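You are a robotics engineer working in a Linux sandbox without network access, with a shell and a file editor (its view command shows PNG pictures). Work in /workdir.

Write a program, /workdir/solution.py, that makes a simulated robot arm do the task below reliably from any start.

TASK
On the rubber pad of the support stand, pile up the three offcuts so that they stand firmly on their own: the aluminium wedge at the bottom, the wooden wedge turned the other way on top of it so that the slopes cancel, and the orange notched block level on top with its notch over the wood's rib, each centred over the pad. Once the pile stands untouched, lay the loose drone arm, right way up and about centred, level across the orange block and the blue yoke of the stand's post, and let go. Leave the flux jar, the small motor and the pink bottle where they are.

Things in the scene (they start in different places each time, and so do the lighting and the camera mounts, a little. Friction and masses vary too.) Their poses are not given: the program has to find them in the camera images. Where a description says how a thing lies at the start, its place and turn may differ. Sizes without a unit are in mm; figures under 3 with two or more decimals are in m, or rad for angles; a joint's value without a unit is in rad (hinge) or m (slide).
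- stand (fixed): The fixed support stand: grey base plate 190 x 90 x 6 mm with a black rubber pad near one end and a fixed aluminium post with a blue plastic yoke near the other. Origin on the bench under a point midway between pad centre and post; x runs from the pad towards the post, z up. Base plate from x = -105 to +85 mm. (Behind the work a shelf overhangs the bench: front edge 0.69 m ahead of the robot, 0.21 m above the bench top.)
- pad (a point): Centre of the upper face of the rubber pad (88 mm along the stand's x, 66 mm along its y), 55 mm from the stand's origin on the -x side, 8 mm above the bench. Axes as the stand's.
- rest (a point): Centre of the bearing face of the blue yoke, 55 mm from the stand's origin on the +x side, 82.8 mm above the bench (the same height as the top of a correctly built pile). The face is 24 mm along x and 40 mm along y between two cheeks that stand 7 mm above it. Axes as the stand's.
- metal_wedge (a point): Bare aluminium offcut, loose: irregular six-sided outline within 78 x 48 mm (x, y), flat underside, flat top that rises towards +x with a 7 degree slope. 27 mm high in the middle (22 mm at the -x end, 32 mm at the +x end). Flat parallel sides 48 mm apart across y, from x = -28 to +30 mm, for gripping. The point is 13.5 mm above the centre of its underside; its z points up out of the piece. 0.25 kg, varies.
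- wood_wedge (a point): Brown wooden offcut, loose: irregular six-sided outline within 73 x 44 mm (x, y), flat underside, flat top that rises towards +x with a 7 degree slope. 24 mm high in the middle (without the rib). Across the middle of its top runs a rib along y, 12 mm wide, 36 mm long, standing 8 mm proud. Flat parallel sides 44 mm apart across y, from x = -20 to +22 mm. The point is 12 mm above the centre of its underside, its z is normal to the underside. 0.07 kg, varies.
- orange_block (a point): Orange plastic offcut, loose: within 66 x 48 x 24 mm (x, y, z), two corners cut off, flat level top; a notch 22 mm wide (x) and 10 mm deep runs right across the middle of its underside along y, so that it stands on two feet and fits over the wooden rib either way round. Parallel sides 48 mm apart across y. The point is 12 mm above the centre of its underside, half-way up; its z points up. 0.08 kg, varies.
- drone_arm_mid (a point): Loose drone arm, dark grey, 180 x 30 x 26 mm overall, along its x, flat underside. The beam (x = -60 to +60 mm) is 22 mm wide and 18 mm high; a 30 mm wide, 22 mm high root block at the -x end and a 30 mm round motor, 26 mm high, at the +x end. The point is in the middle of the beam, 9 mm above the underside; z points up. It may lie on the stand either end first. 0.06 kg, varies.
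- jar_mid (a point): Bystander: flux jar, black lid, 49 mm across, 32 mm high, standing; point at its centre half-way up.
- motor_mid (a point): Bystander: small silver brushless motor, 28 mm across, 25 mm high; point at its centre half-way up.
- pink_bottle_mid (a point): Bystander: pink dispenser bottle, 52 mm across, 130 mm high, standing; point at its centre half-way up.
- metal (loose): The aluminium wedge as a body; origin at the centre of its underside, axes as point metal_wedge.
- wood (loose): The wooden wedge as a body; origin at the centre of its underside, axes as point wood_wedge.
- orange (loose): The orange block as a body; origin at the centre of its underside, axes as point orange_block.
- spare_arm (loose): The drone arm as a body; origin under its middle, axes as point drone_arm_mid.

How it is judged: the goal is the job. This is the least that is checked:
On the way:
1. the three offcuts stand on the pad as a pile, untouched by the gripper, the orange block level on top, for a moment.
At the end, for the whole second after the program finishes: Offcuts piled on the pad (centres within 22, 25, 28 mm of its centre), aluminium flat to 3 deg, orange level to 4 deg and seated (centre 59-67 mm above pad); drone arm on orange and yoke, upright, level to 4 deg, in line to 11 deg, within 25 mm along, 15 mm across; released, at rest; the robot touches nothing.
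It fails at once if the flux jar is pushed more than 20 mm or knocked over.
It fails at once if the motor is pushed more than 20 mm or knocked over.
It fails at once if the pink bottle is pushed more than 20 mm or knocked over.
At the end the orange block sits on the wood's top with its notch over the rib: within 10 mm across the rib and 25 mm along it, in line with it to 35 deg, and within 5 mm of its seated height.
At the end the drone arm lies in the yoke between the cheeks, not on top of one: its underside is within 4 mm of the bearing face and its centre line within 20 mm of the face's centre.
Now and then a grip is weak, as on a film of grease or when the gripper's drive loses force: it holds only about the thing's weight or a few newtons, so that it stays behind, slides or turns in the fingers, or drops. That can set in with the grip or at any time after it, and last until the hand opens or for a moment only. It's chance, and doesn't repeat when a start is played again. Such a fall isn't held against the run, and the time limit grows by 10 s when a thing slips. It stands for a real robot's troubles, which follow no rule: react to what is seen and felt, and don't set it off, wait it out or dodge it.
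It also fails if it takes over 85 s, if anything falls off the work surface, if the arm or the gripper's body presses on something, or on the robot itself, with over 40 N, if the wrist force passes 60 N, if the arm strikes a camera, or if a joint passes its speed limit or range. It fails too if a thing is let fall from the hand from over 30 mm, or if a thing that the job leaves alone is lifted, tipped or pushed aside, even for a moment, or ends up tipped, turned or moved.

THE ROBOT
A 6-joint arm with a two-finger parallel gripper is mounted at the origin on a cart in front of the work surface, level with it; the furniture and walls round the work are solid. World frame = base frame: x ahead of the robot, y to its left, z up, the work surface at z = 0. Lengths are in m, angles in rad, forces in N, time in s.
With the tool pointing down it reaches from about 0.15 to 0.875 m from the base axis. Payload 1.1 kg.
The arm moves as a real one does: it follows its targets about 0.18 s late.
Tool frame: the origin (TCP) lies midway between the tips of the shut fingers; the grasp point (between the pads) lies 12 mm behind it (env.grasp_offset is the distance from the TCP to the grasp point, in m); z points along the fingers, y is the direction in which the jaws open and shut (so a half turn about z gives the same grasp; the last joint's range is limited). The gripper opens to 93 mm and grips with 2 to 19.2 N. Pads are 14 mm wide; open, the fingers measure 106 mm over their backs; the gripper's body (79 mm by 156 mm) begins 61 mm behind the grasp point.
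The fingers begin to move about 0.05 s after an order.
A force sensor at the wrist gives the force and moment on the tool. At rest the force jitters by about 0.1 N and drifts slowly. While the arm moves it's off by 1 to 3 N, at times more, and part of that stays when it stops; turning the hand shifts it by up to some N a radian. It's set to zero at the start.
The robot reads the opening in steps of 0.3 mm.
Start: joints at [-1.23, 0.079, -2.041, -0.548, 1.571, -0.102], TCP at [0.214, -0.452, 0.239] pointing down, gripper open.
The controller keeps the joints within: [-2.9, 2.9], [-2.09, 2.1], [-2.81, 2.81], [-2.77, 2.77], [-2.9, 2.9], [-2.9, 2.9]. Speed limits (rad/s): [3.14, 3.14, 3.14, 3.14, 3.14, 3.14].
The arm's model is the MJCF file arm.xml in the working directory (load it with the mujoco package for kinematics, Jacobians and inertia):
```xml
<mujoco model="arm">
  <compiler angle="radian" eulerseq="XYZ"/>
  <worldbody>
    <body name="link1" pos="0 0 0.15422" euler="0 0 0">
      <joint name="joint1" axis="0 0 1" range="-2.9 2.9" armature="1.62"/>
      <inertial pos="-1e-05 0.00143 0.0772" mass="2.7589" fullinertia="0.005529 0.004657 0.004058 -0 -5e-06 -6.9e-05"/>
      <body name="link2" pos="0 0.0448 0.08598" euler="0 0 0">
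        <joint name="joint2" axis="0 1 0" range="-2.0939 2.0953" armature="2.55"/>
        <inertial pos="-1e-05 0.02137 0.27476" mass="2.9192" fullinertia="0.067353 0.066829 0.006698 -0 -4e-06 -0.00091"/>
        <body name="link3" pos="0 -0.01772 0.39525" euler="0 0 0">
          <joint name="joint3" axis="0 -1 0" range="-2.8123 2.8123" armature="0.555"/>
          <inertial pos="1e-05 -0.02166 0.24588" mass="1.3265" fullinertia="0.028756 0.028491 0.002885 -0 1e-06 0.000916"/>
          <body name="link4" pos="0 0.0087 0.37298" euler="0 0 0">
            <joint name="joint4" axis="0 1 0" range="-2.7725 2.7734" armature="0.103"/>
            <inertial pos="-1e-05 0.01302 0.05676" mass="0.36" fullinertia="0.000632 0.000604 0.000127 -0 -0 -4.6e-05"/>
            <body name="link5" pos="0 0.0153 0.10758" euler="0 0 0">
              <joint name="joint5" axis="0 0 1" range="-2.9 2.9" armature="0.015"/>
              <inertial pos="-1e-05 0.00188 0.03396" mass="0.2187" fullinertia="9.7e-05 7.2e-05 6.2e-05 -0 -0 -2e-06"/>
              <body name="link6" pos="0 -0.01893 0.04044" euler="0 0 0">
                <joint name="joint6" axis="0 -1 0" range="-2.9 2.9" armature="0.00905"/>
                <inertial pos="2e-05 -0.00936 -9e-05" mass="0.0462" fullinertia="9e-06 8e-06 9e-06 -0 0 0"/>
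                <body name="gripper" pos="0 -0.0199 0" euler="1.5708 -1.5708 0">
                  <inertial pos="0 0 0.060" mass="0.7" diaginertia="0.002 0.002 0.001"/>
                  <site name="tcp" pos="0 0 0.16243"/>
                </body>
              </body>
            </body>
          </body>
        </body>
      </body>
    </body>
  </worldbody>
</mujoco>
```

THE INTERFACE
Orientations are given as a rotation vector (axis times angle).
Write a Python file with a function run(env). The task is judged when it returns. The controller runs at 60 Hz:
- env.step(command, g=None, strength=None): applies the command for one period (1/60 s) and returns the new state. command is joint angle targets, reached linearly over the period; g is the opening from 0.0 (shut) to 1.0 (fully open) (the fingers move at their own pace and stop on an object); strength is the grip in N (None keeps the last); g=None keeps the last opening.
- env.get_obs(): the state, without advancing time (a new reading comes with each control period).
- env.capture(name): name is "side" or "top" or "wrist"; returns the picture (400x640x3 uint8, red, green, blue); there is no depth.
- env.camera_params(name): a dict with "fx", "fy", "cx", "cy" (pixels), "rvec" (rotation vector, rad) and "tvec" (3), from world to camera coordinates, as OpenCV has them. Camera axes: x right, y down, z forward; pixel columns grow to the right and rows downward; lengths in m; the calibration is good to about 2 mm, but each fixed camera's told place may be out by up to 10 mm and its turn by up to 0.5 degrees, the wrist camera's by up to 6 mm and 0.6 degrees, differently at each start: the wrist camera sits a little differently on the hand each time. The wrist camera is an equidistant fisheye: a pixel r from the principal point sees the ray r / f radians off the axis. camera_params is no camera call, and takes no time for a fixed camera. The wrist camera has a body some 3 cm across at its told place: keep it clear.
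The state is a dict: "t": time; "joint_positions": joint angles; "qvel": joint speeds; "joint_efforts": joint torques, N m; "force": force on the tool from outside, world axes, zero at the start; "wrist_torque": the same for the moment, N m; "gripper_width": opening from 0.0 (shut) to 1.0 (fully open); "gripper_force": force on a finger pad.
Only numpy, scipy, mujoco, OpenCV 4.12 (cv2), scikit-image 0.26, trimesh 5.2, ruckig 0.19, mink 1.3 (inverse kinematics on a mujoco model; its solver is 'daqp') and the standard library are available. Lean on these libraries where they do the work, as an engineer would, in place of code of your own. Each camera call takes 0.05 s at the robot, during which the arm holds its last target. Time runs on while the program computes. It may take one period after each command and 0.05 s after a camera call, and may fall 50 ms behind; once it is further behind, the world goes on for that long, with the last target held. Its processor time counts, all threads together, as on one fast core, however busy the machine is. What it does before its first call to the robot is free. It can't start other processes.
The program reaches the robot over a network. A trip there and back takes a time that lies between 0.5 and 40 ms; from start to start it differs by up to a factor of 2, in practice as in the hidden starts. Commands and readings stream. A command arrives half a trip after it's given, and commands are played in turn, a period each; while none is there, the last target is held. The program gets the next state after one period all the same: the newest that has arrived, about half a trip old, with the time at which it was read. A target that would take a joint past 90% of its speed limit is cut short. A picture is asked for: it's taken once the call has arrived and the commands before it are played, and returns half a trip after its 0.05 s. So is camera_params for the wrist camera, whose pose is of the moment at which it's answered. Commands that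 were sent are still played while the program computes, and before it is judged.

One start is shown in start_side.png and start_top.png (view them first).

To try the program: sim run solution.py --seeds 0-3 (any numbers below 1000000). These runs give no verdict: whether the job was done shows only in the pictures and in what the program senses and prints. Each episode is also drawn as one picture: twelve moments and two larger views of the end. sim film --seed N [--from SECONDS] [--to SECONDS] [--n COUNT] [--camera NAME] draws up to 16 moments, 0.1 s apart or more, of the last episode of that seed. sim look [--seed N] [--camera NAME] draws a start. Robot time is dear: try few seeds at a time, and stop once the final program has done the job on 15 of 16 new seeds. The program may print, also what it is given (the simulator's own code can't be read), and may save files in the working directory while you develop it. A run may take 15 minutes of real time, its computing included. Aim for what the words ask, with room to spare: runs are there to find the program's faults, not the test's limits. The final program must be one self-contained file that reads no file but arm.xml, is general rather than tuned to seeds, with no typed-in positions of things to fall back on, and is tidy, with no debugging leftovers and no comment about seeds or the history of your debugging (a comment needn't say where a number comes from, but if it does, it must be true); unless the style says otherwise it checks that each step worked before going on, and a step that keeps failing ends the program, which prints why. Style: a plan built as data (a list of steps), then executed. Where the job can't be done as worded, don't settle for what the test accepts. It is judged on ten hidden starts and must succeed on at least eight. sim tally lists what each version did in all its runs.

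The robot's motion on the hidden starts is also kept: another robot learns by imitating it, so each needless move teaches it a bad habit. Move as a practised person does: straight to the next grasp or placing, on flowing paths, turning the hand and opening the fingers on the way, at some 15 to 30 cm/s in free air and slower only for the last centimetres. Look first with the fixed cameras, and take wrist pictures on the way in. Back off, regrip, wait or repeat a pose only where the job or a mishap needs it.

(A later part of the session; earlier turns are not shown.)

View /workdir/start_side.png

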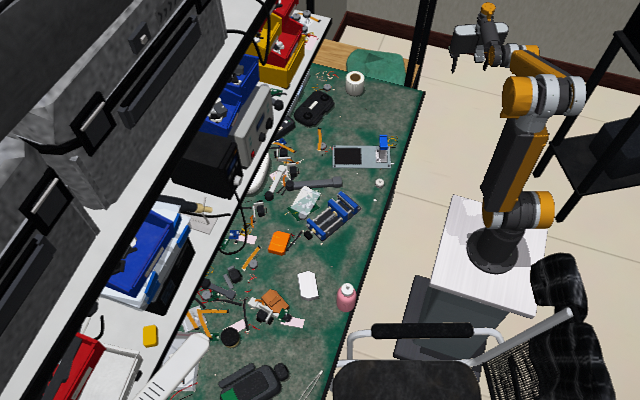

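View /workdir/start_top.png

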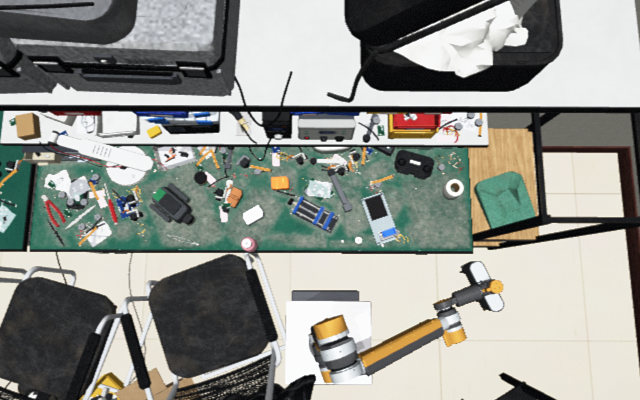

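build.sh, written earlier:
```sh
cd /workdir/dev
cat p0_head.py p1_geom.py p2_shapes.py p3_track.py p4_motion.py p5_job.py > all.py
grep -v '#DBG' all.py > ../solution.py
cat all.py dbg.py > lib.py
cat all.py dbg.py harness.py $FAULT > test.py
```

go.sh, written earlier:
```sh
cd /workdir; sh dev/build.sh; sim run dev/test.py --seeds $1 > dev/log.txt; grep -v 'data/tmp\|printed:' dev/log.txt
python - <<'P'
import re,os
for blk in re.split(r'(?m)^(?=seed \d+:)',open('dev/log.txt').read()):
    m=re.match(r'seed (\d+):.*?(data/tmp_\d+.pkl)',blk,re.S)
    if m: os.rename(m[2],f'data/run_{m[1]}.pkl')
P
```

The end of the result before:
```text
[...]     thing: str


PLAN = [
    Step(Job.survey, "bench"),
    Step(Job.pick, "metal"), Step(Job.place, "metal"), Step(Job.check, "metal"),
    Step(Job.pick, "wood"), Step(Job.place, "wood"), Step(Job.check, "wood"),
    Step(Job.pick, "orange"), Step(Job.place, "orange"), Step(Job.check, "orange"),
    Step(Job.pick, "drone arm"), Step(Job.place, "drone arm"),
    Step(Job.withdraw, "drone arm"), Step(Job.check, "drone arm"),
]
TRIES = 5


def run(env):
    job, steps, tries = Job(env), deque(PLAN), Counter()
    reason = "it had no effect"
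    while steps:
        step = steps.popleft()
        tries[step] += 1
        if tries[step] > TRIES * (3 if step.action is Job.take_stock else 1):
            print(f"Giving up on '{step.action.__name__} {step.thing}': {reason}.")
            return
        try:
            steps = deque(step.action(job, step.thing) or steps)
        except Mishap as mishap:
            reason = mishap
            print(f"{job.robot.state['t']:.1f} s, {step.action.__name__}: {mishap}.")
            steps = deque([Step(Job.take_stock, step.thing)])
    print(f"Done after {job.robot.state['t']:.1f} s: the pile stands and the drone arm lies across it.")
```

```bash
cd /workdir && cat dev/build.sh dev/go.sh; wc -l dev/p*.py; cat dev/p0_head.py dev/p4_motion.py
```

```bash
cd /workdir && cat dev/p5_job.py | head -c 29000
```

```bash
cd /workdir && cat dev/p5_job.py | tail -c +29001; cat dev/fc.py; cat dev/which
```

```text
cd /workdir/dev
cat p0_head.py p1_geom.py p2_shapes.py p3_track.py p4_motion.py p5_job.py > all.py
grep -v '#DBG' all.py > ../solution.py
cat all.py dbg.py > lib.py
cat all.py dbg.py harness.py $FAULT > test.py
cd /workdir; sh dev/build.sh; sim run dev/test.py --seeds $1 > dev/log.txt; grep -v 'data/tmp\|printed:' dev/log.txt
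python - <<'P'
import re,os
for blk in re.split(r'(?m)^(?=seed \d+:)',open('dev/log.txt').read()):
    m=re.match(r'seed (\d+):.*?(data/tmp_\d+.pkl)',blk,re.S)
    if m: os.rename(m[2],f'data/run_{m[1]}.pkl')
P
    27 dev/p0_head.py
   151 dev/p1_geom.py
   166 dev/p2_shapes.py
   373 dev/p3_track.py
   291 dev/p4_motion.py
   502 dev/p5_job.py
  1052 dev/probe.py
  2562 total
"""Pile three offcuts on the stand's pad, then lay the drone arm across pile and yoke.

The fixed cameras give a rough place for everything. Wrist pictures taken on the
move refine it: model outlines are fitted to colour edges in a Kalman filter that
also calibrates the camera's mount. PLAN, at the end, lists the steps.
"""
from collections import Counter, deque
from copy import copy
from itertools import takewhile
from typing import Callable, NamedTuple

import cv2
import mujoco
import numpy as np
from scipy.fft import irfft2, rfft2
from scipy.interpolate import BPoly, CubicHermiteSpline
from scipy.linalg import block_diag
from scipy.ndimage import gaussian_filter1d, maximum_filter1d
from scipy.spatial.transform import Rotation

cv2.setNumThreads(1)


class Mishap(Exception):
    """A step did not work; the message says why."""



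# ------------------------------------------------------------------ motion

PERIOD = 1 / 60
DOWN = pose(rotvec=np.pi * X)
CRUISE_SPEED, TURN_SPEED, ACCELERATION = 0.29, 1.7, 0.9
CRUISE_HEIGHT = 0.095  # above the clutter on the bench
CRUISE_REACH = 0.56  # up to here the hand can turn freely in front of the shelf
GRIP = 19.0
WRIST_RANGE = 2.78

# The hand as rounded blocks in the tool frame (mm): x, half length along y, radius, z from, z to.
HAND_BLOCKS = np.array([(0, 52, 26, -160, -70),  # gripper body
                        (-32, 0, 25, -150, -70),  # its drive
                        (75, 0, 22, -162, -121),  # camera
                        (0, 0, 28, -235, -160)]) * MM  # wrist
FOREARM_RADIUS = 0.042


def hand_points():
    points = []
    for x, half, radius, top, bottom in HAND_BLOCKS:
        rim = [(x + u, v + np.copysign(half, v)) for u, v in disc(0, radius)]
        rim += [(x + side * radius, y) for side in (-1, 1) for y in np.arange(-half, half, 0.021)]
        points += [(*xy, z) for xy in rim for z in (top, bottom)]
    return np.array(points)


HAND = hand_points()
JAW_SLIDES = np.array([(x, y, -58) for x in (-14, 14) for y in (-85, -55, 55, 85)]) * MM


def finger_points(opening):
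    back = opening / 2 + 0.009
    return np.array([(0, y, z) for y in np.linspace(-back, back, 5) for z in (0, -0.04)])


def forearm_of(place, pointing):
    """The wrist's centre, the forearm's direction and the normal of the arm's plane, from the link offsets."""
    wrist = place - 0.2013 * pointing
    bearing = np.arctan2(wrist[..., 1], wrist[..., 0]) - np.arcsin(0.0511 / np.hypot(wrist[..., 0], wrist[..., 1]))
    normal = np.stack([-np.sin(bearing), np.cos(bearing), 0 * bearing], -1)
    return wrist, unit(np.cross(pointing, normal)), normal


def wrist_angle(T):
    """The last joint's angle for a hand pose."""
    forearm = forearm_of(T[:3, 3], T[:3, 2])[1]
    return np.arctan2(-T[:3, 1] @ forearm, T[:3, 0] @ forearm)


def to_waypoint(T):
    """A hand pose as place, lean and yaw; the yaw is unwrapped the way the last joint can turn."""
    lean = swing(-Z, T[:3, 2])
    roughly = np.arctan2(T[1, 3], T[0, 3]) - wrist_angle(T)
    return np.r_[T[:3, 3], lean, roughly + wrap(yaw_of(rot(-lean) @ T[:3, :3]) - roughly)]


def from_waypoint(w):
    return pose(w[:3], w[3:6]) @ pose(rotvec=w[6] * Z) @ DOWN


def frames(waypoints):
    """Places and rotation matrices of the hand at many waypoints."""
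    R = Rotation.from_rotvec(waypoints[:, 3:6]).as_matrix() @ Rotation.from_rotvec(waypoints[:, 6:] * Z).as_matrix()
    return waypoints[:, :3], R @ DOWN[:3, :3]


def sweep(places, R, points):
    return points @ R.transpose(0, 2, 1) + places[:, None]


def forearm_points(places, R):
    wrist, along, normal = forearm_of(places, R[:, :, 2])
    return np.array([wrist - a * along - b * normal for a, b in ((0.05, 0), (0.1, 0), (0.148, 0), (0.148, 0.03))])


def clearance(points, posts):
    """Least distance from the points to upright cylinders, given as rows of x, y, radius, height."""
    points = points.reshape(-1, 1, 3)
    aside = np.hypot(points[..., 0] - posts[:, 0], points[..., 1] - posts[:, 1]) - posts[:, 2]
    return np.maximum(aside, points[..., 2] - posts[:, 3]).min()


def arm_clearance(places, R, posts):
    return min(clearance(sweep(places, R, HAND), posts), clearance(forearm_points(places, R), posts) - FOREARM_RADIUS)


def lead_gap(places, R):
    """Distance from the hand to the hanging lead, for each pose."""
    p = ((LEAD - places[:, None]) @ R)[..., None]
    x, half, radius, top, bottom = HAND_BLOCKS.T
    aside = np.hypot(p[:, :, 0] - x, np.maximum(abs(p[:, :, 1]) - half, 0)) - radius
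    return np.maximum(aside, np.maximum(top - p[:, :, 2], p[:, :, 2] - bottom)).min((1, 2))


def needed_lean(places, R):
    """How far the hand must lean towards the robot in each pose to stay clear of the shelf and the lead."""
    p = sweep(places, R, HAND)
    too_far = np.maximum(p[..., 0] - (SHELF_FRONT - 0.016), 0)
    level_with_shelf = ramp(p[..., 2], SHELF_HEIGHT - 0.035, SHELF_HEIGHT - 0.012)
    lean = (level_with_shelf * too_far / np.maximum(p[..., 2] - places[:, 2:], 0.07)).max(1)
    tight = np.flatnonzero(p[..., 0].max(1) > LEAD[:, 0].min() - 0.015)
    for _ in range(12):
        if len(tight):
            leaned = Rotation.from_rotvec(np.outer(-lean[tight], Y)).as_matrix() @ R[tight]
            tight = tight[lead_gap(places[tight], leaned) < 0.012]
            lean[tight] += 0.05
    return lean


def bezier(count, *points):
    return BPoly(np.array(points)[:, None], [0, 1])(np.linspace(0, 1, count, False))


def arc_length(places):
    return np.r_[0, np.cumsum(np.linalg.norm(np.diff(places, axis=0), axis=1))]


class Path:
    """Up, across and down in one curve, turning the hand on the way across.

    The waypoints keep their number and timing when the goal is corrected, so a
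    correction can be blended in while the hand moves.
    """

    def __init__(self, start, goal, rise, drop, load, posts, end_speed):
        self.start, self.goal = to_waypoint(start), to_waypoint(goal)
        self.rise, self.drop = rise, drop
        far = np.linalg.norm((self.goal - self.start)[:2]) > 0.06
        self.height = 0
        # No path can keep further from things than its own ends do.
        needed = np.minimum(0.02, self.gaps(self.course()[[16, -17]], load, posts) - 0.003)
        for self.height in np.arange(CRUISE_HEIGHT if far else 0, 0.22, 0.02):
            gaps = self.gaps(self.course()[20:-20:2], load, posts)
            if (gaps > needed).all():
                break
        self.waypoints = self.wanted = self.shape()
        self.time_it(end_speed)

    @staticmethod
    def gaps(waypoints, load, posts):
        at = frames(waypoints)
        return np.array([clearance(sweep(*at, load), posts), arm_clearance(*at, posts[posts[:, 3] > 0.07])])

    def course(self):
        a, b = self.start[:3], self.goal[:3]
        span = np.linalg.norm((b - a)[:2])
        bend = min(0.035, span / 3)
        a_up = np.r_[a[:2], max(a[2] + self.rise, self.height - 0.08)]
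        b_up = np.r_[b[:2], max(b[2] + self.drop, self.height - 0.08)]
        a_top = np.r_[a[:2], max(self.height, a_up[2] + (bend if self.rise else 0))]
        b_top = np.r_[b[:2], max(self.height, b_up[2] + bend)]
        share = min(0.45, 0.14 / (span + 1e-9))
        a_out, b_in = a_top + share * (b_top - a_top), b_top - share * (b_top - a_top)
        for point in a_out, b_in:
            point[0] -= max(0, point[0] - CRUISE_REACH) * ramp(span, 0.1, 0.3)
        handle = unit(b_in - a_out) * share * span * 0.6
        place = np.concatenate([bezier(16, a, a_up), bezier(24, a_up, (a_up + 3 * a_top) / 4, a_out - handle, a_out),
                                bezier(40, a_out, b_in),
                                bezier(24, b_in, b_in + handle, (b_up + 3 * b_top) / 4, b_up), bezier(16, b_up, b), [b]])
        arc = arc_length(place) + 1e-4 * np.arange(len(place))
        trim = min(0.03, (arc[-17] - arc[16]) / 5)
        turned = ramp(arc, arc[16] + trim / 2, arc[-17] - trim)
        turned = gaussian_filter1d((turned + ease(turned)) / 2, 2, mode="nearest")
        return np.c_[place, self.start[3:] + np.outer(turned, (self.goal - self.start)[3:])]

    def shape(self):
        waypoints = self.course()
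        arc = arc_length(waypoints[:, :3])
        lean = gaussian_filter1d(maximum_filter1d(needed_lean(*frames(waypoints)), 9), 3)
        waypoints[:, 4] -= lean * ease(ramp(np.minimum(arc, arc[-1] - arc), 0, 0.03))
        return waypoints

    def time_it(self, end_speed):
        change = np.diff(self.waypoints, axis=0)
        travel = np.linalg.norm(change[:, :3], axis=1)
        self.to_go = np.r_[np.cumsum(travel[::-1])[::-1], 0]
        # Turning and leaning count as distance, so that one speed limit serves for all.
        change = change * np.r_[1, 1, 1, np.array([2, 2, 2, 1]) * CRUISE_SPEED / TURN_SPEED]
        length = np.maximum(travel, np.linalg.norm(change[:, 3:], axis=1)) + 1e-7
        curvature = np.linalg.norm(np.diff(unit(change), axis=0), axis=1) / (length[1:] + length[:-1] + 0.002) * 2
        speed = np.minimum(CRUISE_SPEED, end_speed + (2.9 + 20 * end_speed) * np.r_[np.cumsum(length[::-1])[::-1], 0])
        speed[1:-1] = np.minimum(speed[1:-1], np.sqrt(1.6 * ACCELERATION / (curvature + 1e-6)))
        speed[0] = 0
        for k, ds in enumerate(length):
            speed[k + 1] = min(speed[k + 1], np.sqrt(speed[k] ** 2 + 2 * ACCELERATION * ds))
        for k, ds in reversed(list(enumerate(length))):
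            speed[k] = min(speed[k], np.sqrt(speed[k + 1] ** 2 + 2 * ACCELERATION * ds))
        self.times = np.r_[0, np.cumsum(2 * length / (speed[1:] + speed[:-1]))]
        self.clock = 0.0

    def aim(self, goal):
        """Correct the goal; refused if the change is too great to blend in."""
        goal = to_waypoint(goal)
        if np.linalg.norm((goal - self.goal)[3:]) > 0.65:
            return False
        self.goal = goal
        self.wanted = self.shape()
        return True

    def advance(self, pace=1.0):
        self.clock += pace * PERIOD
        self.waypoints = self.waypoints + 0.13 * (self.wanted - self.waypoints)
        return from_waypoint(np.array([np.interp(self.clock, self.times, column) for column in self.waypoints.T]))

    @property
    def left(self):
        return np.interp(self.clock, self.times, self.to_go)

    @property
    def done(self):
        return self.clock >= self.times[-1] and abs(self.wanted[-1, :3] - self.waypoints[-1, :3]).max() < 0.3 * MM


class Robot:
    """The arm, the gripper and the wrist camera, commanded by hand pose."""

    def __init__(self, env):
        self.model = mujoco.MjModel.from_xml_path("arm.xml")
        self.data = mujoco.MjData(self.model)
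        self.env = env
        self.state = env.get_obs()
        self.joints = np.array(self.state["joint_positions"])
        self.target = self.hand
        self.jaws = FULL_OPENING
        self.forces = deque([self.state["force"]], 8)

    def forward(self, joints):
        self.data.qpos[:] = joints
        mujoco.mj_kinematics(self.model, self.data)
        T = np.eye(4)
        T[:3, :3], T[:3, 3] = self.data.site_xmat[0].reshape(3, 3), self.data.site_xpos[0]
        return T

    @property
    def hand(self):
        return self.forward(self.state["joint_positions"])

    @property
    def lag(self):
        return np.linalg.norm((self.hand - self.target)[:3, 3])

    @property
    def opening(self):
        return self.state["gripper_width"] * FULL_OPENING

    @property
    def force(self):
        return np.mean(list(self.forces)[-3:], 0)

    def step(self, target=None):
        """Spend one period heading for a hand pose, or holding the last one."""
        if target is not None:
            self.target = target
        joints, jacobian = self.joints, np.zeros((6, 6))
        for _ in range(2):
            T = self.forward(joints)
            mujoco.mj_comPos(self.model, self.data)
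            mujoco.mj_jacSite(self.model, self.data, jacobian[:3], jacobian[3:], 0)
            error = np.r_[self.target[:3, 3] - T[:3, 3], rotvec_of(self.target[:3, :3] @ T[:3, :3].T)]
            joints = joints + np.linalg.solve(jacobian.T @ jacobian + 1e-5 * np.eye(6), jacobian.T @ error)
        joints = np.clip(joints, *(self.model.jnt_range + (0.03, -0.03)).T)
        self.joints = self.joints + (joints - self.joints) / max(1, abs(joints - self.joints).max() / (2.4 * PERIOD))
        self.state = self.env.step(self.joints, min(1.0, self.jaws / FULL_OPENING), GRIP)
        self.forces.append(self.state["force"])

    def hold_until(self, condition, seconds):
        for _ in range(round(seconds / PERIOD)):
            if condition():
                return True
            self.step()
        return condition()

    def settle(self, within=0.0015):
        return self.hold_until(lambda: self.lag < within, 0.7)

    def halt(self):
        """Stop short: the lagging arm is held back instead of running on to its last target."""
        self.step(self.forward(self.state["joint_positions"] + 0.12 * self.state["qvel"]))

    def look(self):
        before = self.env.get_obs()
        image = self.env.capture("wrist")
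        after = self.state = self.env.get_obs()
        motion = CubicHermiteSpline(*([before[key], after[key]] for key in ("t", "joint_positions", "qvel")))
        moment = after["t"] - 0.05
        hand = self.forward(motion(moment))
        onward = inverse(hand) @ self.forward(motion(moment + 0.01))
        return View(image, hand, np.array([onward[:3, 3], rotvec_of(onward[:3, :3])]) / 0.01, self.opening)
```

```text

# --------------------------------------------------------------------- job

IMPOSSIBLE = 25  # cost from which a hand pose is not attempted
# How far a placed thing may be from its seat: along x, y, z (mm), in turn and in tilt (degrees).
TOLERANCES = {"metal": (10, 10, 3, 30, 2.5), "wood": (9, 9, 3.5, 12, 2.5),
              "orange": (6, 10, 3.5, 20, 3), "drone arm": (12, 7, 3, 5, 3)}


class Option(NamedTuple):
    cost: float
    hand: np.ndarray
    width: float = 0.0


def cheapest(options, extra_cost):
    """The option with the least sum of its own and the extra cost; it is returned with that sum."""
    best = Option(np.inf, None)
    for option in sorted(options, key=lambda o: o.cost):
        if option.cost < best.cost:
            best = min(best, option._replace(cost=option.cost + extra_cost(option.hand)), key=lambda o: o.cost)
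    return best


class Scene:
    """What is where, and which hand poses suit it."""

    def __init__(self, tracker, grasp_offset):
        self.tracker, self.poses, self.grasp_offset = tracker, tracker.poses, grasp_offset
        self.offset = np.eye(4)  # takes places from the fixed cameras' map to the world
        self.room_map = None
        self.placed = []

    def room(self, places):
        """Distance from places on the bench to the nearest clutter."""
        cell = np.round((places - self.offset[:3, 3] - BENCH[0, 0])[..., :2] / CELL).astype(int)
        cell = np.clip(cell, 0, np.array(self.room_map.shape) - 1)
        return self.room_map[cell[..., 0], cell[..., 1]]

    def posts(self, but):
        """Cylinders round the bottle, the yoke and every loose thing but one."""
        rows = [(*self.poses["bottle"][:2, 3], BOTTLE_RADIUS + (0 if self.tracker.quality["bottle"] else 0.008), BOTTLE_HEIGHT)]
        rows += [(*apply(self.poses["stand"], np.array([0.055, y, 0]))[:2], 0.016, 0.09) for y in (-0.014, 0.014)]
        for name in LOOSE:
            if name != but:
                top = apply(self.poses[name], CORNERS[name])[:, 2].max()
                xs, radius = (np.linspace(-0.075, 0.075, 5), 0.02) if name == "drone arm" else ((-0.015, 0.015), 0.028)
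                rows += [(*apply(self.poses[name], MIDDLES[name] + x * X)[:2], radius, top) for x in xs]
        return np.array(rows)

    def seats(self, name):
        """The poses in which a thing belongs."""
        def on_slope(wedge, height):
            return self.poses[wedge] @ pose(height * Z, -WEDGE * Y)

        if name == "wood":
            return [on_slope("metal", 0.027) @ pose(0.002 * X) @ HALF_TURN]
        if name == "orange":
            return [on_slope("wood", 0.024) @ way for way in BOTH_WAYS]
        return [self.poses["stand"] @ pose(PAD_CENTRE if name == "metal" else REST_HEIGHT * Z) @ way for way in BOTH_WAYS]

    def is_seated(self, name):
        for seat in self.seats(name):
            T = inverse(seat) @ self.poses[name]
            errors = np.r_[T[:3, 3] / MM, np.degrees([yaw_of(T), np.linalg.norm(swing(Z, T[:3, 2]))])]
            if T[0, 0] > 0 and name in self.placed[-1:]: note("  seat", errors.round(1), "on stand", ((inverse(self.poses["stand"]) @ self.poses[name])[:3, 3] * 1e3).round(1))  #DBG
            if (abs(errors) < TOLERANCES[name]).all():
                return True
        return False

    def is_next(self, name):
        """Whether a thing is due and lies so that it can go straight to its seat."""
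        return name == LOOSE[len(self.placed)] and self.poses[name][2, 2] > 0.85

    def parking(self, name, T, levelling=1.0):
        """Poses on the nearest clear patch of bench: upright, or on its side if it is upside down now.

        With `levelling` under 1 it is turned only part of the way, and tips flat when released.
        """
        upright = T[2, 2] > 0.85
        spots = BENCH[::2, ::2].reshape(-1, 3)
        spots = spots[(spots[:, 0] < CRUISE_REACH) & (abs(spots[:, 1]) < 0.45)]
        posts = self.posts(name)
        posts[0, 2] += 0.05
        posts = np.r_[posts, [(*apply(self.poses["stand"], x * X)[:2], 0.058, 0) for x in (-0.065, -0.01, 0.045)]]
        reach, needed = ((-0.07, 0, 0.07), 0.04) if name == "drone arm" else ((0,), 0.06 if upright else 0.09)
        lack = 0
        for at in (spots + x * T[:3, 0] for x in reach):
            known = (np.linalg.norm(at[:, None, :2] - posts[:, :2], axis=2) - posts[:, 2]).min(1)
            lack = np.maximum(lack, needed - np.minimum(self.room(at), known))
        spot = spots[np.argmin(np.linalg.norm((spots - T[:3, 3])[:, :2], axis=1) + 15 * lack)]
        ups = [T[:3, 2]] if T[2, 2] > -0.5 else [T[:3, 1], -T[:3, 1]]
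        yaws = [0] if name == "drone arm" else np.arange(8) * np.pi / 4
        return [resting(name, rot(yaw * Z) @ rot(levelling * swing(up, Z)) @ T[:3, :3], spot) for up in ups for yaw in yaws]

    def grasps(self, name):
        """Hand poses across a pair of the thing's faces, from above or tilted about the jaws' axis."""
        T, options = self.poses[name], []
        middle = apply(T, MIDDLES[name])
        middle[2] = max(middle[2], apply(T, CORNERS[name])[:, 2].min() + self.grasp_offset + 0.0035)
        for ends, (normal, width) in enumerate(FACES[name]):
            across = T[:3, :3] @ normal
            if abs(across[2]) < 0.7:
                tips = middle + np.outer((-1, 1), across) * (width / 2 + 0.016)
                cost = ends * (1.8 + 3 * ramp(self.room(tips).min(), 0.014, 0.004))
                for y in across, -across:
                    z = unit(y * y[2] - Z)
                    frame = np.r_[np.c_[np.cross(y, z), y, z, middle], [(0, 0, 0, 1)]]
                    options += [Option(cost + 4 * abs(tilt) + 12 * tilt ** 2, frame @ pose(rotvec=tilt * Y) @ pose(self.grasp_offset * Z), width)
                                for tilt in np.linspace(-0.8, 0.8, 9)]
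        return options

    def awkwardness(self, T, posts):
        """Cost of coming down to a hand pose that is near the wrist's limit or near something solid."""
        places, R = T[:3, 3] + np.outer((0, 0.015, 0.04, 0.07), Z), np.tile(T[:3, :3], (4, 1, 1))
        over = abs(wrist_angle(T)) - WRIST_RANGE
        lowest = min(apply(T, HAND)[:, 2].min() - 0.02, forearm_points(places, R)[..., 2].min() - FOREARM_RADIUS - 0.065)
        points = apply(T, np.r_[HAND, JAW_SLIDES])
        in_clutter = (ramp(points[:, 2], 0.055, 0.04) * ramp(self.room(points), 0.02, 0.005)).max()
        return (10 * ramp(over, -0.08, 0.02) + 500 * max(0, over - 0.03) + 10 * in_clutter
                + 1300 * max(0, 0.02 - arm_clearance(places[:1], R[:1], posts))
                + 1000 * max(0, -lowest) + 100 * max(0, T[2, 2] + 0.66)
                + needed_lean(places, R) @ (250, 40, 4, 4))

    def release(self, name, start, grip, seats):
        """The best hand pose in which to let go of a thing held with `grip` (the hand in the thing's frame)."""
        posts = self.posts(name)
        options = [Option(abs(wrist_angle(seat @ grip) - wrist_angle(start)), seat @ grip) for seat in seats]
        if name == "metal" and len(seats) == 2 and self.tracker.sureness["wood"] > 5:
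            options = [option._replace(cost=option.cost + self.wood_turn(seat, option.hand))
                       for option, seat in zip(options, seats)]
        return cheapest(options, lambda T: self.awkwardness(T, posts))

    def wood_turn(self, metal, hand):
        """The way the metal lies fixes the way the wood must lie; this is the turning that will take."""
        angles = np.array([[wrist_angle(T) for T in (hand, self.poses["wood"] @ way @ DOWN, metal @ HALF_TURN @ way @ DOWN)]
                           for way in BOTH_WAYS])
        return (abs(np.diff(angles)).sum(1) + 2.5 * (abs(angles[:, 1:]).max(1) > WRIST_RANGE)).min()

    def grasp_cost(self, name, hand, seats):
        """Cost of taking a thing with this hand pose and putting it down, whichever way it may prove to lie."""
        doubt = ramp(self.tracker.sureness[name], 15, 0) / 2 if name == "wood" else 0
        onward = [self.release(name, hand, inverse(self.poses[name] @ way) @ hand, seats).cost for way in BOTH_WAYS[:2 if doubt else 1]]
        if doubt:
            onward = np.minimum(onward, min(onward) + 20) * (1 - doubt, doubt)
        return self.awkwardness(hand, self.posts(name)) + sum(onward)


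class Job:
    """The steps of the plan. Each raises Mishap if it does not work."""

    def __init__(self, env):
        self.env, self.robot = env, Robot(env)
        camera = Camera(env.camera_params("wrist"), fisheye=True)
        self.tracker = Tracker(camera, inverse(self.robot.hand) @ camera.pose)
        self.scene = Scene(self.tracker, env.grasp_offset)
        self.poses = self.tracker.poses
        self.home = self.robot.target
        self.backlog = iter(())  # picture work that is done a little at a time while moving
        self.width = 0.0  # of the grip in use
        self.taken_from = np.eye(4)  # pose of the last thing picked up
        self.weakened = False  # the grip in use has lost force at some time
        self.strays = set()  # things that are no longer where they were last seen
        self.handled = set()  # things that have been gripped since the fixed cameras last placed them
        self.empty_grasps = Counter()
        self.misses = []  # places where a thing was looked for in vain

    # ---- seeing

    def look(self):
        self.backlog = iter(())
        view = self.robot.look()
        note("  look", self.robot.state["t"], view.hand[:3, 3])  #DBG
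        self.tracker.new_picture()
        return view

    def glance(self, *names):
        """Take a wrist picture; fit the held thing and `names` at once, and the rest while moving on."""
        view, tracker = self.look(), self.tracker
        if tracker.held:
            before = self.poses[tracker.held]
            tracker.confirm(view, tracker.held, self.weakened)
            change = self.poses[tracker.held] - before
            self.weakened |= np.linalg.norm(change[:3, 2]) > 0.1 or abs(change[:3, 3] @ before[:3, 2]) > 0.004
        for name in names:
            list(tracker.update(view, name))
        self.backlog = (None for name in SHAPES if name not in names for _ in tracker.update(view, name, in_passing=True))

    # ---- moving

    def follow(self, path, until=0.0, pace=1.0, firm=False):
        """Move along a path until so much of it is left. With `firm`, a weakening grip ends the move."""
        while path.left > until if until else not path.done:
            next(self.backlog, None)
            self.robot.step(path.advance(pace))
            self.feel()
            if firm:
                self.mind_grip(path)

    def mind_grip(self, path):
        if self.weakened and path.left > 0.1:
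            self.robot.halt()
            raise Mishap(f"the grip on the {self.tracker.held} went weak")

    def brake(self, path):
        for pace in np.linspace(1, 0, 10):
            self.robot.step(path.advance(pace))
        self.robot.settle(0.003)

    def feel(self):
        robot, held = self.robot, self.tracker.held
        if held and robot.state["gripper_force"] < 0.6 * GRIP:
            self.weakened = True
        if held and robot.opening < self.width - 0.008:
            robot.halt()
            self.let_go(held)
            self.strays.add(held)
            raise Mishap(f"the {held} slipped out of the fingers")
        if np.linalg.norm(robot.force) > (16 if held else 9):
            robot.step(pose(0.005 * unit(robot.force)) @ robot.hand)
            robot.settle()
            raise Mishap("the hand bumped into something")

    def let_go(self, name):
        self.robot.jaws = self.width + 0.022
        self.tracker.put(name, self.robot.hand @ self.poses[name], SEATED)
        self.tracker.held = None

    def move(self, goal, rise=0.0):
        load = finger_points(self.robot.jaws)
        self.follow(Path(self.robot.target, goal, rise, 0, load, self.scene.posts(self.tracker.held), 0.05))
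        self.robot.settle(0.003)

    def rise_needed(self, goal):
        """How far to lift straight up before heading for a goal."""
        at = self.robot.target
        if np.linalg.norm((goal - at)[:2, 3]) < 0.008 and angle_between(at, goal) < 0.25:
            return 0.0
        posts = self.scene.posts(self.tracker.held)
        near = posts[(np.linalg.norm(posts[:, :2] - at[:2, 3], axis=1) < 0.04), 3]
        return max(0.0, max([0.035, *near]) + 0.012 - at[2, 3])

    def approach(self, name, seats):
        """Bring the open fingers down round a thing. Returns False, at rest, if it has to be thought over."""
        robot, scene = self.robot, self.scene

        def choose(start):
            return cheapest([o._replace(cost=o.cost + abs(wrist_angle(o.hand) - wrist_angle(start))) for o in scene.grasps(name)],
                            lambda T: scene.grasp_cost(name, T, seats))

        grasp = choose(robot.target)
        if grasp.hand is None or grasp.cost > IMPOSSIBLE + 15:
            raise Mishap(f"the {name} lies where the hand cannot take it")
        expected = scene.grasp_cost(name, grasp.hand, seats)
        rise = self.rise_needed(grasp.hand)
        drop = np.clip((robot.target - grasp.hand)[2, 3] + rise, 0, 0.045)
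        if np.linalg.norm((robot.target - grasp.hand)[:2, 3]) > 0.008:
            drop = 0.045
        jaws = min(grasp.width + 0.022, FULL_OPENING)
        path = Path(robot.target, grasp.hand, rise, drop, finger_points(max(jaws, robot.jaws)), scene.posts(name), 0.035)
        note("  path", path.height, "cost", grasp.cost, "w", grasp.width, "lean", np.linalg.norm(path.goal[3:6]))  #DBG
        if rise:
            self.follow(path, max(path.left - rise - 0.04, drop))
        robot.jaws, self.width = jaws, grasp.width
        for mark in 0.5, 0.28, 0.15, 0.07, 0.04:
            if mark < path.left - 0.015 and (mark > 0.05 or self.tracker.quality[name] < 0.6):
                self.follow(path, mark)
                self.glance(name)
                grasp = min(scene.grasps(name), key=lambda o: angle_between(o.hand, grasp.hand), default=grasp)
                if scene.grasp_cost(name, grasp.hand, seats) > expected + 5:
                    grasp = choose(grasp.hand)
                    expected = scene.grasp_cost(name, grasp.hand, seats)
                if not path.aim(grasp.hand):
                    self.brake(path)
                    return False
        if not self.tracker.quality[name]:
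            self.brake(path)
            self.strays.add(name)
            raise Mishap(f"the wrist camera does not show the {name} where it was expected")
        self.follow(path)
        robot.hold_until(lambda: self.feel() or robot.lag < 0.0035, 0.7)
        return True

    def carry(self, name, seats, firm):
        """Take the held thing to one of `seats()` and lower it until it bears; says whether it is down."""
        robot, scene = self.robot, self.scene
        release = scene.release(name, robot.target, inverse(self.poses[name]), seats())
        if firm and release.cost > IMPOSSIBLE + 10:
            raise Mishap(f"the {name} cannot be put in its place as it is held")
        load = apply(self.poses[name], np.concatenate([part.samples[::8, 0] for part in SHAPES[name]]))
        rise = self.rise_needed(release.hand)
        drop = 0.025 if rise or firm else np.clip((robot.target - release.hand)[2, 3], 0, 0.025)
        path = Path(robot.target, release.hand, rise, drop, np.r_[load, finger_points(self.width)], scene.posts(name),
                    0.02 if self.weakened and not firm else 0.006)
        note("  path", path.height, "cost", release.cost)  #DBG
        for mark in (max(path.left - 0.11, 0.14), 0.14, 0.04) if firm else ():
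            if mark < path.left - 0.015:
                self.follow(path, mark, firm=firm)
                self.glance("stand", *scene.placed[-1:])
                self.mind_grip(path)
                goals = [seat @ inverse(self.poses[name]) for seat in seats()]
                goal = min(goals, key=lambda T: angle_between(T, release.hand))
                if scene.awkwardness(goal, scene.posts(name)) > IMPOSSIBLE + 10 or not path.aim(goal):
                    self.brake(path)
                    return False
        self.follow(path, 0.03 if self.weakened else 0.018)
        early = self.touch_down(path, 0.007 if firm or not self.weakened else 0.0005)
        note("  touch", robot.state["t"], early * 1e3)  #DBG
        if firm and name == "orange" and early > 0.004 and not self.weakened:
            # A foot has landed on the rib.
            self.move(pose(0.03 * Z) @ robot.target)
            self.glance("stand", "wood")
            return False
        return True

    def touch_down(self, path, overrun):
        """Lower the held thing until it bears, or `overrun` past the goal; returns the height above the goal."""
        robot = self.robot
        unloaded = max(np.median(robot.forces, 0)[2], -3.5)
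        while not path.done or robot.target[2, 3] > path.goal[2] - overrun:
            robot.step(pose(-0.006 * PERIOD * Z) @ robot.target if path.done else path.advance(0.7 if self.weakened else 1))
            due = robot.hand[2, 3] - path.goal[2] < 0.003 and not self.weakened
            if robot.force[2] - unloaded > (1.5 if due else 5):
                robot.step(pose(((robot.hand - robot.target)[2, 3] + 0.3 * MM) * Z) @ robot.target)
                break
            unloaded += 0.03 * (robot.force[2] - unloaded)
            self.feel()
        else:
            robot.hold_until(lambda: robot.hand[2, 3] < path.goal[2] + 0.002 or robot.force[2] - unloaded > 5, 0.6)
        return robot.hand[2, 3] - path.goal[2]

    def release(self, name):
        self.let_go(name)
        if not self.robot.hold_until(lambda: self.robot.opening > self.width + 0.01, 1.5):
            raise Mishap("the fingers did not open")

    # ---- steps

    def survey(self, _):
        """Find everything with the fixed cameras; the wrist camera's view of the stand shows their offset."""
        overview = Overview(self.env)
        found = {name: overview.find(name) for name in overview.LOOKS}
        self.scene.room_map = overview.room({name: found[name] for name in LOOSE})
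        self.tracker.guess("stand", found["stand"])
        view = self.look()
        self.tracker.calibrate(view)
        list(self.tracker.update(view, "stand"))
        self.scene.offset = pose((self.poses["stand"] - found.pop("stand"))[:3, 3] * (1, 1, 0))
        for name, T in found.items():
            self.tracker.guess(name, self.scene.offset @ T)
        evidence = sum(facing(shot, "wood", found["wood"]) for shot in overview.shots)
        self.poses["wood"] = self.poses["wood"] @ BOTH_WAYS[int(evidence < 0)]
        self.tracker.sureness["wood"] = min(abs(evidence), 15)

    def pick(self, name):
        robot, scene = self.robot, self.scene
        seats = scene.seats(name) if scene.is_next(name) else scene.parking(name, self.poses[name])
        if not any(self.approach(name, seats) for _ in range(3)):
            raise Mishap(f"found no way to take the {name}")
        robot.jaws = 0
        robot.hold_until(lambda: robot.state["gripper_force"] > 0.7 * GRIP, 0.5)
        note("  grip", robot.opening * 1e3, robot.state["gripper_force"])  #DBG
        if abs(robot.opening - self.width) > 0.004 or robot.state["gripper_force"] < 0.6 * GRIP:
            self.empty_grasps[name] += (robot.opening < 0.015) * (1 if name in self.handled else 2)
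            robot.jaws = self.width + 0.022
            self.strays.add(name)
            raise Mishap(f"the fingers did not close firmly on the {name}")
        # The jaws have squared and centred it.
        T = inverse(robot.hand) @ self.poses[name]
        middle = apply(T, MIDDLES[name])
        normal = max((side * T[:3, :3] @ n for n, _ in FACES[name] for side in (1, -1)), key=lambda n: n[1])
        note("  off", middle * 1e3, np.degrees(swing(normal, Y)).round(1))  #DBG
        self.taken_from, self.weakened, self.backlog = self.poses[name], False, iter(())
        self.tracker.put(name, pose(middle * (1, 0, 1), swing(normal, Y)) @ pose(-middle) @ T, GRIPPED)
        self.tracker.held = name
        self.handled.add(name)

    def place(self, name):
        if not any(self.carry(name, lambda: self.scene.seats(name), firm=True) for _ in range(3)):
            raise Mishap(f"the {name} does not go down into its place")
        self.release(name)
        # It has come to bear, so it lies flat on its seat unless the check shows otherwise.
        seat = self.scene.seats(name)[0]
        T = inverse(seat) @ self.poses[name]
        self.tracker.put(name, seat @ pose(T[:3, 3] * (1, 1, 0), yaw_of(T) * Z), SEATED)
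        self.scene.placed.append(name)

    def park(self, name):
        """Set the held thing down out of the way, or back where it lay if it has hardly left."""
        T = self.robot.hand @ self.poses[name]
        choices = [self.scene.parking(name, T, levelling) for levelling in (1, 0.7, 0.35, 0)]
        if self.weakened and np.linalg.norm((T - self.taken_from)[:2, 3]) < 0.08:
            choices.insert(0, [self.taken_from @ way for way in BOTH_WAYS])
        seats, least = None, np.inf
        for choice in choices:
            cost = self.scene.release(name, self.robot.target, inverse(self.poses[name]), choice).cost
            if cost < least:
                seats, least = choice, cost
            if least < IMPOSSIBLE:
                break
        self.carry(name, lambda: seats, firm=False)
        self.release(name)
        lowest = apply(self.poses[name], CORNERS[name])[:, 2].min()
        if abs(lowest) < 0.005:
            self.poses[name] = pose(-lowest * Z) @ self.poses[name]
        self.strays.add(name)

    def check(self, name):
        """See that a released thing stands where it belongs."""
        if not self.tracker.confirm(self.look(), name):
            self.strays.add(name)
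        if name in self.strays or not all(self.scene.is_seated(each) for each in self.scene.placed):
            raise Mishap(f"the {name} does not stand as it should")

    def withdraw(self, _):
        self.move(pose(0.06 * Z) @ self.robot.target)

    def find_again(self, name):
        """Look for a stray thing from where the hand is, then from above it, then with the fixed cameras."""
        robot, tracker, T = self.robot, self.tracker, self.poses[name]
        if self.empty_grasps[name] < 2:
            lying = apply(T, CORNERS[name])[:, 2].min() < 0.006
            as_before = min(0.45, 0.85 * tracker.quality[name])
            if lying and as_before and tracker.confirm(self.look(), name) and tracker.quality[name] > as_before:
                return
            others = self.scene.seats(name)[:1] + [self.taken_from]
            likely = [T] + [other for other in others if np.linalg.norm((other - T)[:2, 3]) < 0.05]
            if tracker.relocate(self.look(), name, likely, hastily=True):
                return
            above = to_waypoint(robot.target) * (1, 1, 1, 0, 0, 0, 1)
            above[0], above[2] = min(above[0], CRUISE_REACH), max(above[2], 0.11)
            self.move(from_waypoint(above), self.rise_needed(self.home))
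            if tracker.relocate(self.look(), name, likely):
                return
        if self.empty_grasps.pop(name, 0) or name not in self.handled:
            self.misses.append(T[:3, 3])
        self.handled.discard(name)
        self.move(self.home, self.rise_needed(self.home))
        overview = Overview(self.env)
        for place in self.misses + [self.poses[other][:3, 3] for other in LOOSE if other not in self.strays]:
            overview.rule_out(place - self.scene.offset[:3, 3])
        tracker.guess(name, self.scene.offset @ overview.find(name))

    def take_stock(self, name):
        """After a mishap: see how things stand and return the steps that are now needed."""
        scene, again = self.scene, Step(Job.take_stock, name)
        if scene.room_map is None:
            return PLAN
        if self.tracker.held:
            return [Step(Job.park, self.tracker.held), again]
        self.robot.hold_until(lambda: abs(self.robot.state["qvel"]).max() < 0.03 and self.robot.opening > self.width + 0.01, 0.8)
        if scene.placed and scene.placed[-1] not in self.strays:
            view, top = self.look(), scene.placed[-1]
            if self.tracker.in_view(view, top) and not self.strays and not self.tracker.confirm(view, top):
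                self.strays.add(top)
        for stray in [each for each in LOOSE if each in self.strays]:
            self.find_again(stray)
            self.strays.remove(stray)
        scene.placed = list(takewhile(scene.is_seated, LOOSE))
        if scene.placed == LOOSE:
            return PLAN[-2:]
        due, pad = LOOSE[len(scene.placed)], apply(self.poses["stand"], PAD_CENTRE)
        in_the_way = [each for each in LOOSE[len(scene.placed) + 1:] if np.linalg.norm(self.poses[each][:2, 3] - pad[:2]) < 0.06]
        if in_the_way or not scene.is_next(due):
            first = max(in_the_way, key=lambda each: self.poses[each][2, 3], default=due)
            return [Step(Job.pick, first), Step(Job.park, first), again]
        return PLAN[PLAN.index(Step(Job.pick, due)):]


class Step(NamedTuple):
    action: Callable
    thing: str


PLAN = [
    Step(Job.survey, "bench"),
    Step(Job.pick, "metal"), Step(Job.place, "metal"), Step(Job.check, "metal"),
    Step(Job.pick, "wood"), Step(Job.place, "wood"), Step(Job.check, "wood"),
    Step(Job.pick, "orange"), Step(Job.place, "orange"), Step(Job.check, "orange"),
    Step(Job.pick, "drone arm"), Step(Job.place, "drone arm"),
    Step(Job.withdraw, "drone arm"), Step(Job.check, "drone arm"),
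]
TRIES = 5


def run(env):
    job, steps, tries = Job(env), deque(PLAN), Counter()
    reason = "it had no effect"
    while steps:
        step = steps.popleft()
        tries[step] += 1
        if tries[step] > TRIES * (3 if step.action is Job.take_stock else 1):
            print(f"Giving up on '{step.action.__name__} {step.thing}': {reason}.")
            return
        note(step.action.__name__, step.thing, job.robot.state["t"])  #DBG
        try:
            steps = deque(step.action(job, step.thing) or steps)
        except Mishap as mishap:
            reason = mishap
            print(f"{job.robot.state['t']:.1f} s, {step.action.__name__}: {mishap}.")
            steps = deque([Step(Job.take_stock, step.thing)])
    print(f"Done after {job.robot.state['t']:.1f} s: the pile stands and the drone arm lies across it.")
```

```text
def _tumble(job, name):
    sc = job.scene; orig = sc.parking
    for k in range(2 if name == 'wood' else 1):
        def parking(n, T, levelling=1):
            P = orig(n, pose(T[:3, 3], .6 * X))[0]; spot = apply(P, MIDDLES[n])
            ups = [T[:3, 1], -T[:3, 1]] if k == 0 else [-T[:3, 2]]
            return [resting(n, rot(y * Z) @ rot(swing(u, Z)) @ T[:3, :3], spot) for u in ups for y in np.arange(8) * np.pi / 4]
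        sc.parking = parking; sc.is_next = lambda n: False
        job.pick(name); job.park(name)
        del sc.parking, sc.is_next
        w = to_waypoint(job.robot.target) * (1, 1, 0, 0, 0, 0, 1) + (0.01, -.04, .1, 0, 0, 0, 0); job.move(from_waypoint(w), .06)
    note('TUMBLED', job.poses[name][:3, 3], job.poses[name][:3, 2])
    job.tracker.put(name, pose(w[:3] + (0, .01, -.004)), SEATED)
    raise Mishap('TEST tumbled')
_run1 = _run
def _run(env):
    import os
    name = open('dev/which').read().strip(); pk = Job.pick; done = []
    def pick(job, n):
        if n == name and not done: done.append(1); _tumble(job, n)
        return pk(job, n)
    Job.pick = pick; PLAN[:] = [Step(pick, s.thing) if s.action is pk else s for s in PLAN]
    _run1(env)
wood
```

View /workdir/start_top.png

```bash
cd /workdir && cat dev/harness.py dev/sum.py dev/ends.py; ls data | head -100; sim tally
```

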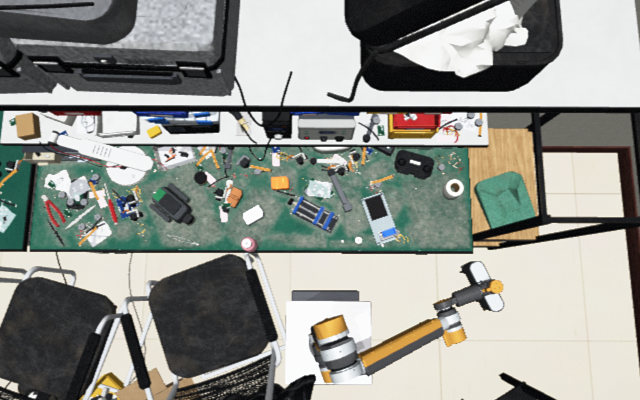

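```text

_run = run
OVERLAY = False
class _Env:
    def __init__(s, e): s.e = e; s.grasp_offset = e.grasp_offset; s.log = []; s.pics = []
    def get_obs(s): return s.e.get_obs()
    def camera_params(s, n): return s.e.camera_params(n)
    def capture(s, n):
        im = s.e.capture(n); s.pics.append((n, len(s.log), im)); return im
    def step(s, q, g=None, strength=None):
        g, strength = FAULT(s, g, strength)
        o = s.e.step(q, g, strength); s.log.append((np.array(q), g, o)); return o
def FAULT(s, g, strength): return g, strength
_RAW = []
def debug(tr, view, name, fit, sure):
    import copy
    t = copy.copy(tr); t.poses = dict(tr.poses); t.camera = copy.copy(tr.camera); t.cov = tr.cov.copy(); t.quality = dict(tr.quality); t.sureness = dict(tr.sureness)
    _RAW.append((t, view, name, fit, sure)); NOTES.append(len(_RAW) - 1)
def run(env):
    import pickle, traceback
    global OVERLAY
    e = _Env(env); _RAW.clear(); NOTES.clear(); DEBUG.clear()
    try: _run(e); ok = True
    except BaseException: print(traceback.format_exc()[-400:]); ok = False
    key = int(e.pics[0][2].astype(np.int64).sum()) % 10000000
    try: end = {n: (env.capture(n), env.camera_params(n)) for n in ('top', 'side', 'wrist')}
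    except BaseException: end = {}
    raw = {}
    recs = [({**t.__dict__, 'camera': t.camera.__dict__}, raw.setdefault(id(v), dict(rgb=cv2.imencode('.png', v.rgb.round().astype('u1'))[1], hand=v.hand, twist=v.twist, opening=v.opening)) if id(v) not in raw else raw[id(v)], n, tuple(f), s) for t, v, n, f, s in _RAW]
    pickle.dump(dict(log=e.log, pics=[(n, k, im if n != 'wrist' else None) for n, k, im in e.pics], end=end, recs=recs, notes=list(NOTES)), open(f'data/tmp_{key}.pkl', 'wb'))
    print(f'data/tmp_{key}.pkl')
import sys;sys.path.insert(0,'dev')
from show import *
lib.OVERLAY=False
for s in sys.argv[1:]:
    d=load(s);print('== seed',s,'end %.1f'%d['log'][-1][2]['t']);cur=None;line=''
    for n in d['notes']:
        if isinstance(n,int):
            r=d['recs'][n]
            if r[2]==cur:line+=' %.2f,%.2f/%d'%(r[3].quality,r[3].support,r[4])
        elif not n.startswith(' '):
            if line:print(line)
            line=n;cur=next((k for k in LOOSE if k in n),None)
        elif 'grasp cost' in n:line+=' awk'+n.split('awk')[1]
        elif 'path' in n:line+=' h'+' '.join(n.split()[1:])
        elif 'look' not in n and 'gripped' not in n:line+=' |'+' '.join(n.split())
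    print(line)
    L=[l for l in d['log'] if l[1]==0];w=[(round(b[2]['t'],2),round(a[2]['gripper_force'],1),round(b[2]['gripper_force'],1)) for a,b in zip(L,L[1:]) if b[2]['gripper_force']<a[2]['gripper_force']-3 and b[2]['t']-a[2]['t']<.3]
    if w:print('   FORCE DROPS',w[:8])
import sys,pickle,cv2,numpy as np;sys.path.insert(0,'dev')
from lib import Camera,apply,inverse
ims=[]
for s in sys.argv[1:]:
    d=pickle.load(open(f'data/run_{s}.pkl','rb'));e=d['end'];S=d['recs'][-1][0]['poses']['stand']
    if not e:continue
    c=Camera(e['side'][1]);u=c.project(apply(inverse(c.pose),S[:3,3]+[0,0,.04]))
    im=np.hstack([cv2.resize(cv2.getRectSubPix(e['side'][0],(80,80),tuple(map(float,u))),(320,320),interpolation=cv2.INTER_CUBIC),cv2.resize(e['wrist'][0][:,220:420],(160,320))]);cv2.putText(im,s,(3,25),0,.9,(255,0,0),2);ims.append(im)
ims+=[ims[0]*0]*(-len(ims)%4)
cv2.imwrite('pics/e.png',np.vstack([np.hstack(ims[i:i+4]) for i in range(0,len(ims),4)])[...,::-1])
mount16.pkl
run_18.pkl
start_0.pkl
start_1.pkl
start_10.pkl
start_11.pkl
start_12.pkl
start_13.pkl
start_14.pkl
start_15.pkl
start_16.pkl
start_17.pkl
start_18.pkl
start_19.pkl
start_2.pkl
start_20.pkl
start_21.pkl
start_22.pkl
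start_23.pkl
start_24.pkl
start_25.pkl
start_26.pkl
start_27.pkl
start_28.pkl
start_29.pkl
start_3.pkl
start_30.pkl
start_31.pkl
start_32.pkl
start_33.pkl
start_34.pkl
start_35.pkl
start_36.pkl
start_37.pkl
start_38.pkl
start_39.pkl
start_4.pkl
start_40.pkl
start_41.pkl
start_42.pkl
start_43.pkl
start_44.pkl
start_45.pkl
start_46.pkl
start_47.pkl
start_48.pkl
start_49.pkl
start_5.pkl
start_50.pkl
start_51.pkl
start_52.pkl
start_53.pkl
start_54.pkl
start_55.pkl
start_56.pkl
start_57.pkl
start_58.pkl
start_59.pkl
start_6.pkl
start_60.pkl
start_61.pkl
start_62.pkl
start_63.pkl
start_64.pkl
start_65.pkl
start_66.pkl
start_67.pkl
start_68.pkl
start_69.pkl
start_7.pkl
start_70.pkl
start_71.pkl
start_72.pkl
start_73.pkl
start_74.pkl
start_75.pkl
start_76.pkl
start_77.pkl
start_78.pkl
start_79.pkl
start_8.pkl
start_9.pkl
survey.pkl
versions 1-1: 2 runs
version 2, dev/grab.py: 80 runs, on seeds 0-79; peak wrist force 0 N, highest fall 0 mm, largest shift of a thing to be left alone 0 mm
version 3, dev/survey.py: 1 runs, on seeds 16; peak wrist force 1 N, highest fall 0 mm, largest shift of a thing to be left alone 0 mm
version 4, dev/test.py: 1 runs, on seeds 16; peak wrist force 11 N, highest fall 0 mm, largest shift of a thing to be left alone 0 mm
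version 5, dev/test.py: 8 runs, on seeds 2-3,5-6,11-12,19,21; peak wrist force 47 N, highest fall 0 mm, largest shift of a thing to be left alone 0 mm
version 6, dev/probe.py: 1 runs, on seeds 20; peak wrist force 9 N, highest fall 0 mm, largest shift of a thing to be left alone 0 mm
version 7, dev/test.py: 6 runs, on seeds 2,5-6,12-13,21; peak wrist force 22 N, highest fall 0 mm, largest shift of a thing to be left alone 0 mm
version 8, dev/test.py: 1 runs, on seeds 5; peak wrist force 20 N, highest fall 0 mm, largest shift of a thing to be left alone 0 mm
version 9, dev/test.py: 8 runs, on seeds 0,4-6,9,14,20,23; peak wrist force 8 N, highest fall 4 mm, largest shift of a thing to be left alone 0 mm
version 10, dev/test.py: 7 runs, on seeds 29,39-41,48,73,75; peak wrist force 12 N, highest fall 0 mm, largest shift of a thing to be left alone 0 mm
version 11, dev/test.py: 1 runs, on seeds 7; peak wrist force 4 N, highest fall 0 mm, largest shift of a thing to be left alone 0 mm
version 12, dev/test.py: 3 runs, on seeds 30-32; peak wrist force 34 N, highest fall 1 mm, largest shift of a thing to be left alone 0 mm
version 13, dev/test.py: 1 runs, on seeds 18; peak wrist force 10 N, highest fall 2 mm, largest shift of a thing to be left alone 0 mm
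The program as it stands hasn't run.
```

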